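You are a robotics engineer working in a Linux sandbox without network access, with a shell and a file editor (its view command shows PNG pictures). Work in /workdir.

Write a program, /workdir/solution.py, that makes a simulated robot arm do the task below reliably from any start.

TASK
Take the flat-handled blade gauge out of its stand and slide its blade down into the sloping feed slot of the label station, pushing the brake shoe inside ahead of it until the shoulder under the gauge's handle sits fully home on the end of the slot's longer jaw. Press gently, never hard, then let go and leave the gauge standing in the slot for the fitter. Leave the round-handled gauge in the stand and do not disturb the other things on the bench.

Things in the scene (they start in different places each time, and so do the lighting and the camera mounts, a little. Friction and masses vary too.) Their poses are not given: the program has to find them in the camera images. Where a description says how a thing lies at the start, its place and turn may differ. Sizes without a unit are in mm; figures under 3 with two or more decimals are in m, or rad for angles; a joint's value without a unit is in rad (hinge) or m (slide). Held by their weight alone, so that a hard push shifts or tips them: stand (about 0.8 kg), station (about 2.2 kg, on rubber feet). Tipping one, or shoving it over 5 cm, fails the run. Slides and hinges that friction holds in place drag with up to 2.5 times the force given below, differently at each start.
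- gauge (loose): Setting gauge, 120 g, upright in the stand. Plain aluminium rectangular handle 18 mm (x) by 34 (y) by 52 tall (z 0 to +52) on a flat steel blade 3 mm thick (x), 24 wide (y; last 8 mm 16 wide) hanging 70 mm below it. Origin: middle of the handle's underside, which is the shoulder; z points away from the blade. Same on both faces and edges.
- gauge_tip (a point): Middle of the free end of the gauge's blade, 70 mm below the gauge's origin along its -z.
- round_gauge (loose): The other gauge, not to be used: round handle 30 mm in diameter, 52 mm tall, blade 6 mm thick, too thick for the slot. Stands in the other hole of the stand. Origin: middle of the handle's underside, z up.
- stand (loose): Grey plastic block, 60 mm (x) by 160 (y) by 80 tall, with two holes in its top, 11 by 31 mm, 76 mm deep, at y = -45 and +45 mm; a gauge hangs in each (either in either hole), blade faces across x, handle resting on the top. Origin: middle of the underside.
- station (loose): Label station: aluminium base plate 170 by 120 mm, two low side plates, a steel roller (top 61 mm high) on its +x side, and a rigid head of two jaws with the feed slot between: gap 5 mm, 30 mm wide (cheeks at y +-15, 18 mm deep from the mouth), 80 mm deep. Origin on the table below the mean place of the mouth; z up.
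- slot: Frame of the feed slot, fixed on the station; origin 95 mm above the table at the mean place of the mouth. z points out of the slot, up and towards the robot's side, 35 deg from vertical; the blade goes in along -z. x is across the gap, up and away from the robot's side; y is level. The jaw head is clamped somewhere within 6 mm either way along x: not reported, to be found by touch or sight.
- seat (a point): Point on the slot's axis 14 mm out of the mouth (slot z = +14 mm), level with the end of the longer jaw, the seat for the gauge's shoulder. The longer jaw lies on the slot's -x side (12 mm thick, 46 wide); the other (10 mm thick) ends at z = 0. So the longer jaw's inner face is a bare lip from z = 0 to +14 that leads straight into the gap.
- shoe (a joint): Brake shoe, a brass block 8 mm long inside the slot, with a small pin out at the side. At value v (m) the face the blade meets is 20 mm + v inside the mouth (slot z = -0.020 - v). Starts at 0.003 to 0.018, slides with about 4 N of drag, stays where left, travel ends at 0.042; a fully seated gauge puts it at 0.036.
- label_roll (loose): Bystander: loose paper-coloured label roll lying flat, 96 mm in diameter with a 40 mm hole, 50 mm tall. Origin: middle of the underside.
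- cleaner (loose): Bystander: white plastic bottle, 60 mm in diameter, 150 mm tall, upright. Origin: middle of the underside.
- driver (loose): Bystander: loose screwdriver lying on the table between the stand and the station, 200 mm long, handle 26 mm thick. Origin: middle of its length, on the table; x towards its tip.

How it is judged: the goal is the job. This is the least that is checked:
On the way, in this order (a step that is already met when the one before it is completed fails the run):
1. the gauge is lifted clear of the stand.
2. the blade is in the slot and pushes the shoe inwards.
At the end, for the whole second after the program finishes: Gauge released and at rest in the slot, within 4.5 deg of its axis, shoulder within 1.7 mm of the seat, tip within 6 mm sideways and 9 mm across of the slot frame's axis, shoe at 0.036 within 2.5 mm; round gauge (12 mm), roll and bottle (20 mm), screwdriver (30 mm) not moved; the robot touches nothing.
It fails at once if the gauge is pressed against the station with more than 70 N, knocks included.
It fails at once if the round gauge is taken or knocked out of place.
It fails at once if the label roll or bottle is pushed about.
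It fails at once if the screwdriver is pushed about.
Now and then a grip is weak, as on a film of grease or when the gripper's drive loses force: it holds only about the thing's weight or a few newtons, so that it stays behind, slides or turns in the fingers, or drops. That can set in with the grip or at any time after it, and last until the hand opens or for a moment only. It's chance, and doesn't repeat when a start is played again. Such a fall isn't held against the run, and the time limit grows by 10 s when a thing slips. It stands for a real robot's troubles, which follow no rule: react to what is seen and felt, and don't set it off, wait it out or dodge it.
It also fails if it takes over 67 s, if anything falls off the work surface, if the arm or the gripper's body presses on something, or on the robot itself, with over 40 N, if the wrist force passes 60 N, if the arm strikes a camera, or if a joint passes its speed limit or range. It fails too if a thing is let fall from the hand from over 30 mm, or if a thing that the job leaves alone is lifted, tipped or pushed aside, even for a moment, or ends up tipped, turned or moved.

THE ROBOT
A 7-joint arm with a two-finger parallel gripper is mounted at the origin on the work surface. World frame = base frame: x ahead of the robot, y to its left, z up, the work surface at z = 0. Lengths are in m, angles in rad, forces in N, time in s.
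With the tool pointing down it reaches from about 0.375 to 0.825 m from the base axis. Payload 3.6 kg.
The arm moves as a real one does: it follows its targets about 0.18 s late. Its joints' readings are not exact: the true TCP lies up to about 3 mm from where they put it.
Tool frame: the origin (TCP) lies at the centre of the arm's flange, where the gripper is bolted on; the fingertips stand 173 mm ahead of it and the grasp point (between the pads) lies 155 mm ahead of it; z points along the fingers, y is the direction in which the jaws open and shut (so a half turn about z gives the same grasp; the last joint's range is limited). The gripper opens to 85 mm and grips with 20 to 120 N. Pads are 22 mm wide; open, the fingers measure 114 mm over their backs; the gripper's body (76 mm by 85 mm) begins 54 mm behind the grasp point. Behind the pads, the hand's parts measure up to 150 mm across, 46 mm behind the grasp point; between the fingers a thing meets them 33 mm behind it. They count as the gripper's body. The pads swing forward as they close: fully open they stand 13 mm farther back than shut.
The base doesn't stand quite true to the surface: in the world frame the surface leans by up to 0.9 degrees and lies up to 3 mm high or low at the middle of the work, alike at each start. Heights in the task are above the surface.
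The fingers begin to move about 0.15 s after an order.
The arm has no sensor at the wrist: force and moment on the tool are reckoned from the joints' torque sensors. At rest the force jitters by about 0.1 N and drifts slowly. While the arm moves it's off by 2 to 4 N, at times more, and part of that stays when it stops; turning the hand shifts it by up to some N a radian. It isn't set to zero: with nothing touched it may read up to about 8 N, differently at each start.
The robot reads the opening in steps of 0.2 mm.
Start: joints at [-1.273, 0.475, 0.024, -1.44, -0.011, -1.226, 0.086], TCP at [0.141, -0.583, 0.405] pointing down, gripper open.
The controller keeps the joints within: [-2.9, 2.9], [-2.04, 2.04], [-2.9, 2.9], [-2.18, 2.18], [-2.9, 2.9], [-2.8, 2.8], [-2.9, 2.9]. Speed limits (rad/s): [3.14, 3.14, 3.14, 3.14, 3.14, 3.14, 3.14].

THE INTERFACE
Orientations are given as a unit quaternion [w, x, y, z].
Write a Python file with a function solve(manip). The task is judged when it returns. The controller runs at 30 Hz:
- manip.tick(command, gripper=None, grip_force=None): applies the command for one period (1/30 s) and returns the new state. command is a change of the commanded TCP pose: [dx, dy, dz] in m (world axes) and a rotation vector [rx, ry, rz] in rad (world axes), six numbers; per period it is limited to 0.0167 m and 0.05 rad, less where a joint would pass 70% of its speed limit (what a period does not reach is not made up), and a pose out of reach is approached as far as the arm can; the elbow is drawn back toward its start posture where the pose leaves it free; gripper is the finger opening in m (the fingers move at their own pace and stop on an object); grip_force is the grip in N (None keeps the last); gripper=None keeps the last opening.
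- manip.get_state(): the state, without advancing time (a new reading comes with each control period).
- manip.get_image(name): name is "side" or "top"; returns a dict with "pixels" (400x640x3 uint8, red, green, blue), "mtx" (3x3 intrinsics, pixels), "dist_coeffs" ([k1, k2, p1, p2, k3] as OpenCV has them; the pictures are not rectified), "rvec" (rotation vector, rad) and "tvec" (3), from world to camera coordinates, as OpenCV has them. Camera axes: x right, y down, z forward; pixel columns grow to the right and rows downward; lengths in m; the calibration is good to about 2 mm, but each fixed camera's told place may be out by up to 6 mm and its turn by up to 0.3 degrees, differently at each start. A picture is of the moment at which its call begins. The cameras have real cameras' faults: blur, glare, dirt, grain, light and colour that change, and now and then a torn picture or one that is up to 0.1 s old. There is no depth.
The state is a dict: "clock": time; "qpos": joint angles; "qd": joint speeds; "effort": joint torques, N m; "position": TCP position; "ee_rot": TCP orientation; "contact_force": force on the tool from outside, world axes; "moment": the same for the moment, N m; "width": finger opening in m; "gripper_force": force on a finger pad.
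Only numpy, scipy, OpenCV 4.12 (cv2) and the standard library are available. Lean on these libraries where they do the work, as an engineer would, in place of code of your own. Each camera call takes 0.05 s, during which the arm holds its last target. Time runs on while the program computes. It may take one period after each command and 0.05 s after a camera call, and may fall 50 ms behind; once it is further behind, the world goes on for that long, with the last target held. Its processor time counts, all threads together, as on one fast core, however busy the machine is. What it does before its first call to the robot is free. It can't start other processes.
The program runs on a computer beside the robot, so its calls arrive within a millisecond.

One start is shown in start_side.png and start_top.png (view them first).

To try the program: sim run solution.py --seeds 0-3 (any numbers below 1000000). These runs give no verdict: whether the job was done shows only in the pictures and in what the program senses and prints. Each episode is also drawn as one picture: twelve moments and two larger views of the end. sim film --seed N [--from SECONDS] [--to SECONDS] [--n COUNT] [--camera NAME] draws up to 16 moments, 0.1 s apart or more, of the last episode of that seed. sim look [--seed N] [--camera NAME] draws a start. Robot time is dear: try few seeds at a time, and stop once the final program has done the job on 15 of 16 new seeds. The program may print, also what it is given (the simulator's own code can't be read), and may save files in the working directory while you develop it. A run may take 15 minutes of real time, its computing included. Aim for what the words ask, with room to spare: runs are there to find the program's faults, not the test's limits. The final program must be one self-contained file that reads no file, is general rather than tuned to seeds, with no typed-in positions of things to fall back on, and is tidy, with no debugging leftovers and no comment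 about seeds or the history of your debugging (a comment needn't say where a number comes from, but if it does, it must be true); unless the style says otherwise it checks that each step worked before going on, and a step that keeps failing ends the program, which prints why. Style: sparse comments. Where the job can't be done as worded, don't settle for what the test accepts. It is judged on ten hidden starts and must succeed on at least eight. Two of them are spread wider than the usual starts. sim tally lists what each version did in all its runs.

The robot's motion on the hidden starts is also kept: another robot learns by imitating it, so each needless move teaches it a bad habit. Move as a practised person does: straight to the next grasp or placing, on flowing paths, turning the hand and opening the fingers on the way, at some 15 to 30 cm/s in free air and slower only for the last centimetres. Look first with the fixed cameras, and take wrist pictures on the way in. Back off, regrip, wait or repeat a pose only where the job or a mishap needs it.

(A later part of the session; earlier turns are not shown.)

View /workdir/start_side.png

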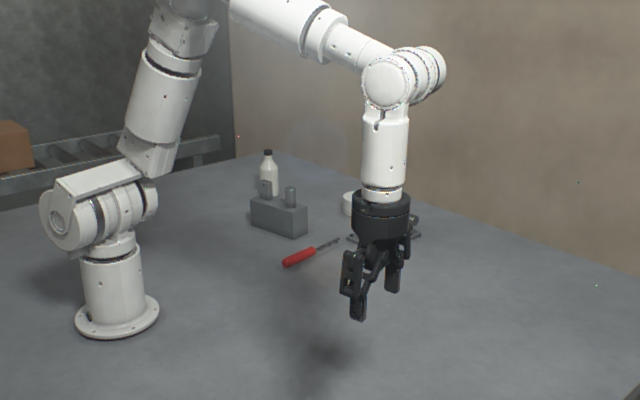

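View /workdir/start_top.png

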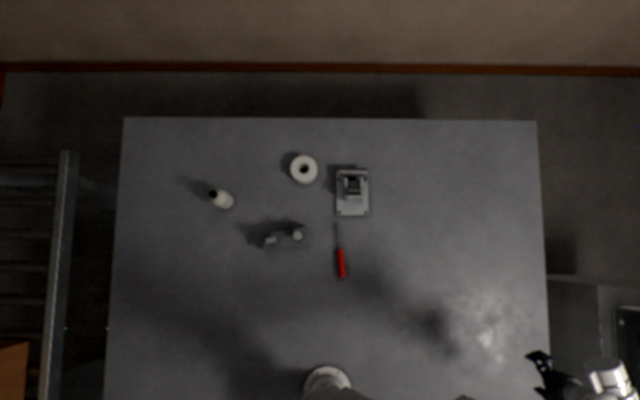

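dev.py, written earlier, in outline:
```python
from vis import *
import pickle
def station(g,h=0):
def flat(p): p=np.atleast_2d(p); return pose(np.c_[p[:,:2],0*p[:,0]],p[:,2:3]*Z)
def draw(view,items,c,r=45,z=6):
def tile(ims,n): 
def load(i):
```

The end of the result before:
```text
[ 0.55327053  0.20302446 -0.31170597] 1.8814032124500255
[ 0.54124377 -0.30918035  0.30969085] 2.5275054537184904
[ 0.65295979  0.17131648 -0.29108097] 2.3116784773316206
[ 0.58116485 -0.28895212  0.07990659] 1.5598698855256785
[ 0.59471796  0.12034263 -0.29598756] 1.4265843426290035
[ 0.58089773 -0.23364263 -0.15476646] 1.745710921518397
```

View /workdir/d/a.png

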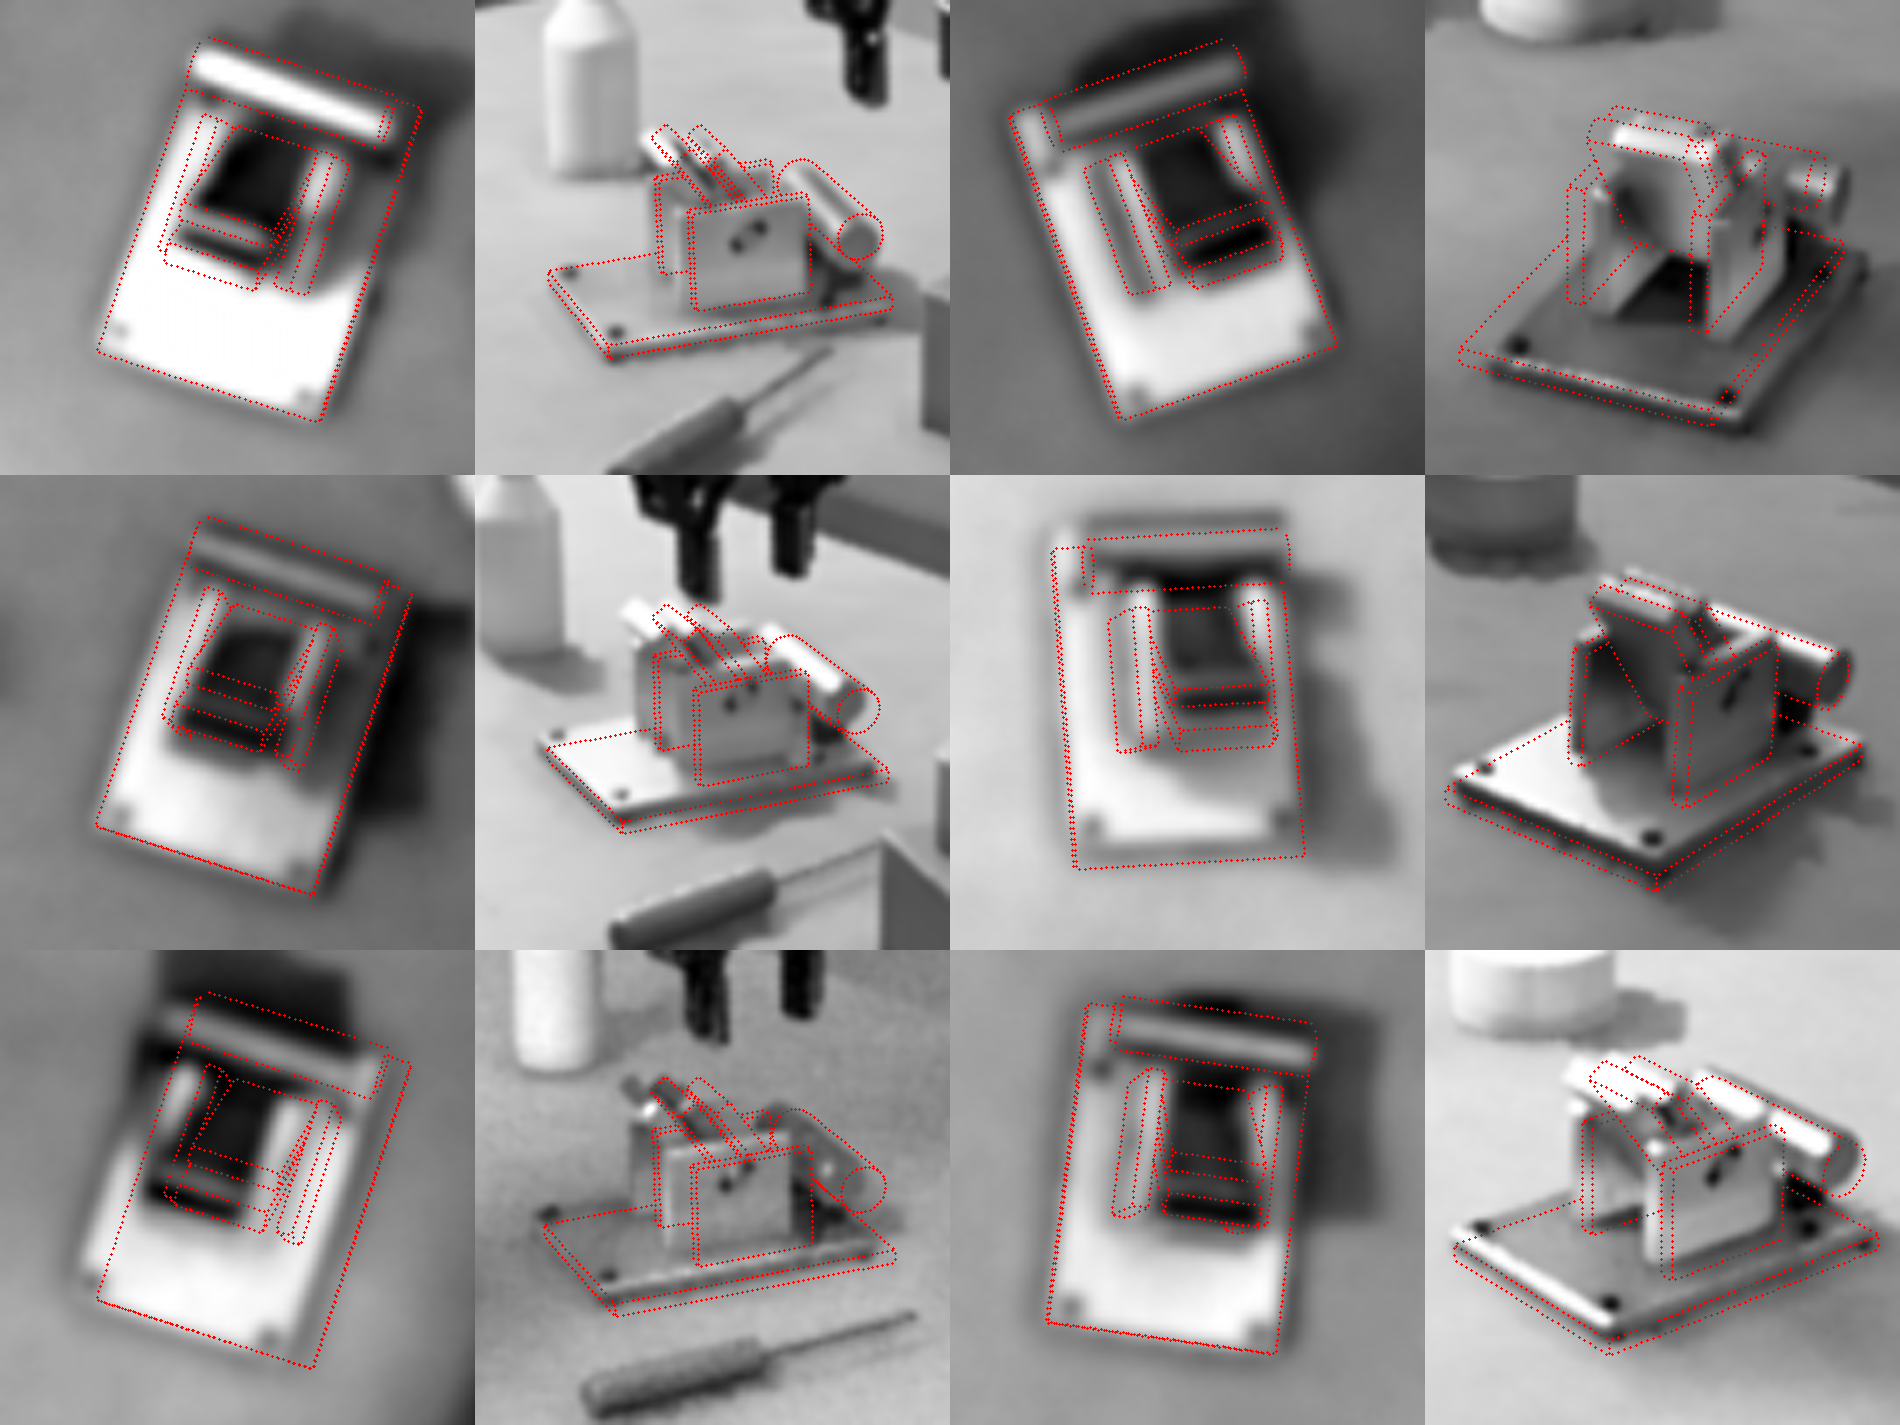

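```bash
cd /workdir; (for s in $(seq 100 139); do f=$(sim look --seed $s --camera top | awk '{print $2}'); cp $f d/top$s.png; done) 
cat > t2.py <<'E'
from dev import *
P=np.load('d/P.npy'); V=[load(i) for i in range(6)]
def axes(view,c):
    r=c-view.eye; r/=np.linalg.norm(r); a=np.cross(r,Z); a/=np.linalg.norm(a); return np.array([a,np.cross(a,r)])
def frames(i,q):
    q=np.atleast_2d(q); c=np.r_[P[i,:2],0]
    return pose(c+q[:,:2]@axes(V[i][1],c),(P[i,2]+q[:,2:3])*Z)
Q=np.zeros((6,3));H=np.zeros(6)
def sc(i,G,h):
    T=frames(i,Q[i]); o=Outline(V[i][1],station(G,h),T[0]); return o.score(T)[0]
for it in range(4):
    for i in range(6):
        o=Outline(V[i][1],station(G,H[i]),frames(i,Q[i])[0])
        if it==0:
            g=grid(np.arange(-.02,.021,.002),np.arange(-.014,.015,.002),[-.06,-.03,0,.03,.06]); Q[i]=g[o.score(frames(i,g)).argmax()]
        Q[i],s=climb(lambda q:o.score(frames(i,q)),Q[i],[.001,.001,.01])
        hs=np.arange(-9,9.1,.5); H[i]=hs[np.argmax([sc(i,G,h) for h in hs])]
    for k in G:
        ds=np.arange(-3,3.1,.5); v=[np.mean([sc(i,{**G,k:G[k]+d},H[i]) for i in range(6)]) for d in ds]
        G[k]=float(G[k]+ds[np.argmax(v)])
    print(G,max(v),H)
print(Q)
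ims=[]
for i in range(6):
    T=frames(i,Q[i])[0]; ims.append(draw(V[i][1],[(Outline(V[i][1],station(G,H[i]),T),T)],T[:3,3]+[.01,0,.04],r=47,z=7))
cv2.imwrite('d/a.png',tile(ims,3))
E
python t2.py
cat > t3.py <<'E'
from dev import *
def tcp(s): return pose(s['position'],Rotation.from_quat(s['ee_rot'],scalar_first=True).as_rotvec())
ims=[]
for i in (0,2,5):
  o=load(i)[2]
  for k in (1,9):
    v=View([o[k][3]],.5); T=tcp(o[k][2]); w=o[k][2]['width']*500; tip=173-13*(w/42.7)**2.5
    S=[box((-11,11),(s*w,s*(w+10)),(tip-37,tip)) for s in(1,-1)]+[cylinder(37.5,(0,50),sides=24)]
    ims.append(cv2.resize(draw(v,[(Outline(v,S,T),T)],apply(T,np.array([[0,0,.085]]))[0],r=80 if k==1 else 48,z=8),(660,660),interpolation=cv2.INTER_AREA))
cv2.imwrite('d/b.png',tile(ims[::2]+ims[1::2],3))
cv2.imwrite('d/c.png',tile([cv2.imread(f'd/top{s}.png')[120:310,160:480] for s in range(100,140)],5))
E
python t3.py
```

View /workdir/d/a.png

View /workdir/d/b.png

View /workdir/d/c.png

```text
{'px': 10.5, 'pz0': 3.5, 'pz1': 11.0, 'sx0': -17.0, 'sx1': 57.0, 'sy0': 26.0, 'sy1': 32.0, 'sz': 70.0, 'rr': 15.0, 'rl': 51.5, 'rx': 80.0, 'jw': 21.5} 1.5466487306173702 [-2.   1.5 -7.   0.  -7.5  1. ]
{'px': 10.5, 'pz0': 3.5, 'pz1': 11.0, 'sx0': -17.0, 'sx1': 59.0, 'sy0': 26.0, 'sy1': 32.0, 'sz': 70.0, 'rr': 15.5, 'rl': 52.0, 'rx': 80.0, 'jw': 20.0} 1.568129468360053 [-3.   2.  -7.   0.  -7.5  1.5]
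{'px': 10.5, 'pz0': 3.5, 'pz1': 11.0, 'sx0': -17.0, 'sx1': 59.0, 'sy0': 26.0, 'sy1': 32.0, 'sz': 70.0, 'rr': 15.5, 'rl': 52.5, 'rx': 80.0, 'jw': 20.0} 1.5724666485683896 [-3.   2.5 -7.   0.  -7.5  1.5]
{'px': 10.5, 'pz0': 3.5, 'pz1': 11.0, 'sx0': -17.0, 'sx1': 59.0, 'sy0': 26.0, 'sy1': 32.0, 'sz': 70.0, 'rr': 15.5, 'rl': 52.5, 'rx': 80.0, 'jw': 20.0} 1.5731325246079537 [-3.5  2.5 -7.   0.  -7.5  1.5]
[[-0.004     -0.00075   -0.0175   ]
 [ 0.0105625 -0.004875   0.005625 ]
 [-0.01       0.0068125  0.021875 ]
 [-0.002      0.00525   -0.028125 ]
 [-0.014125   0.01025   -0.04125  ]
 [-0.005375   0.00675    0.015625 ]]
```

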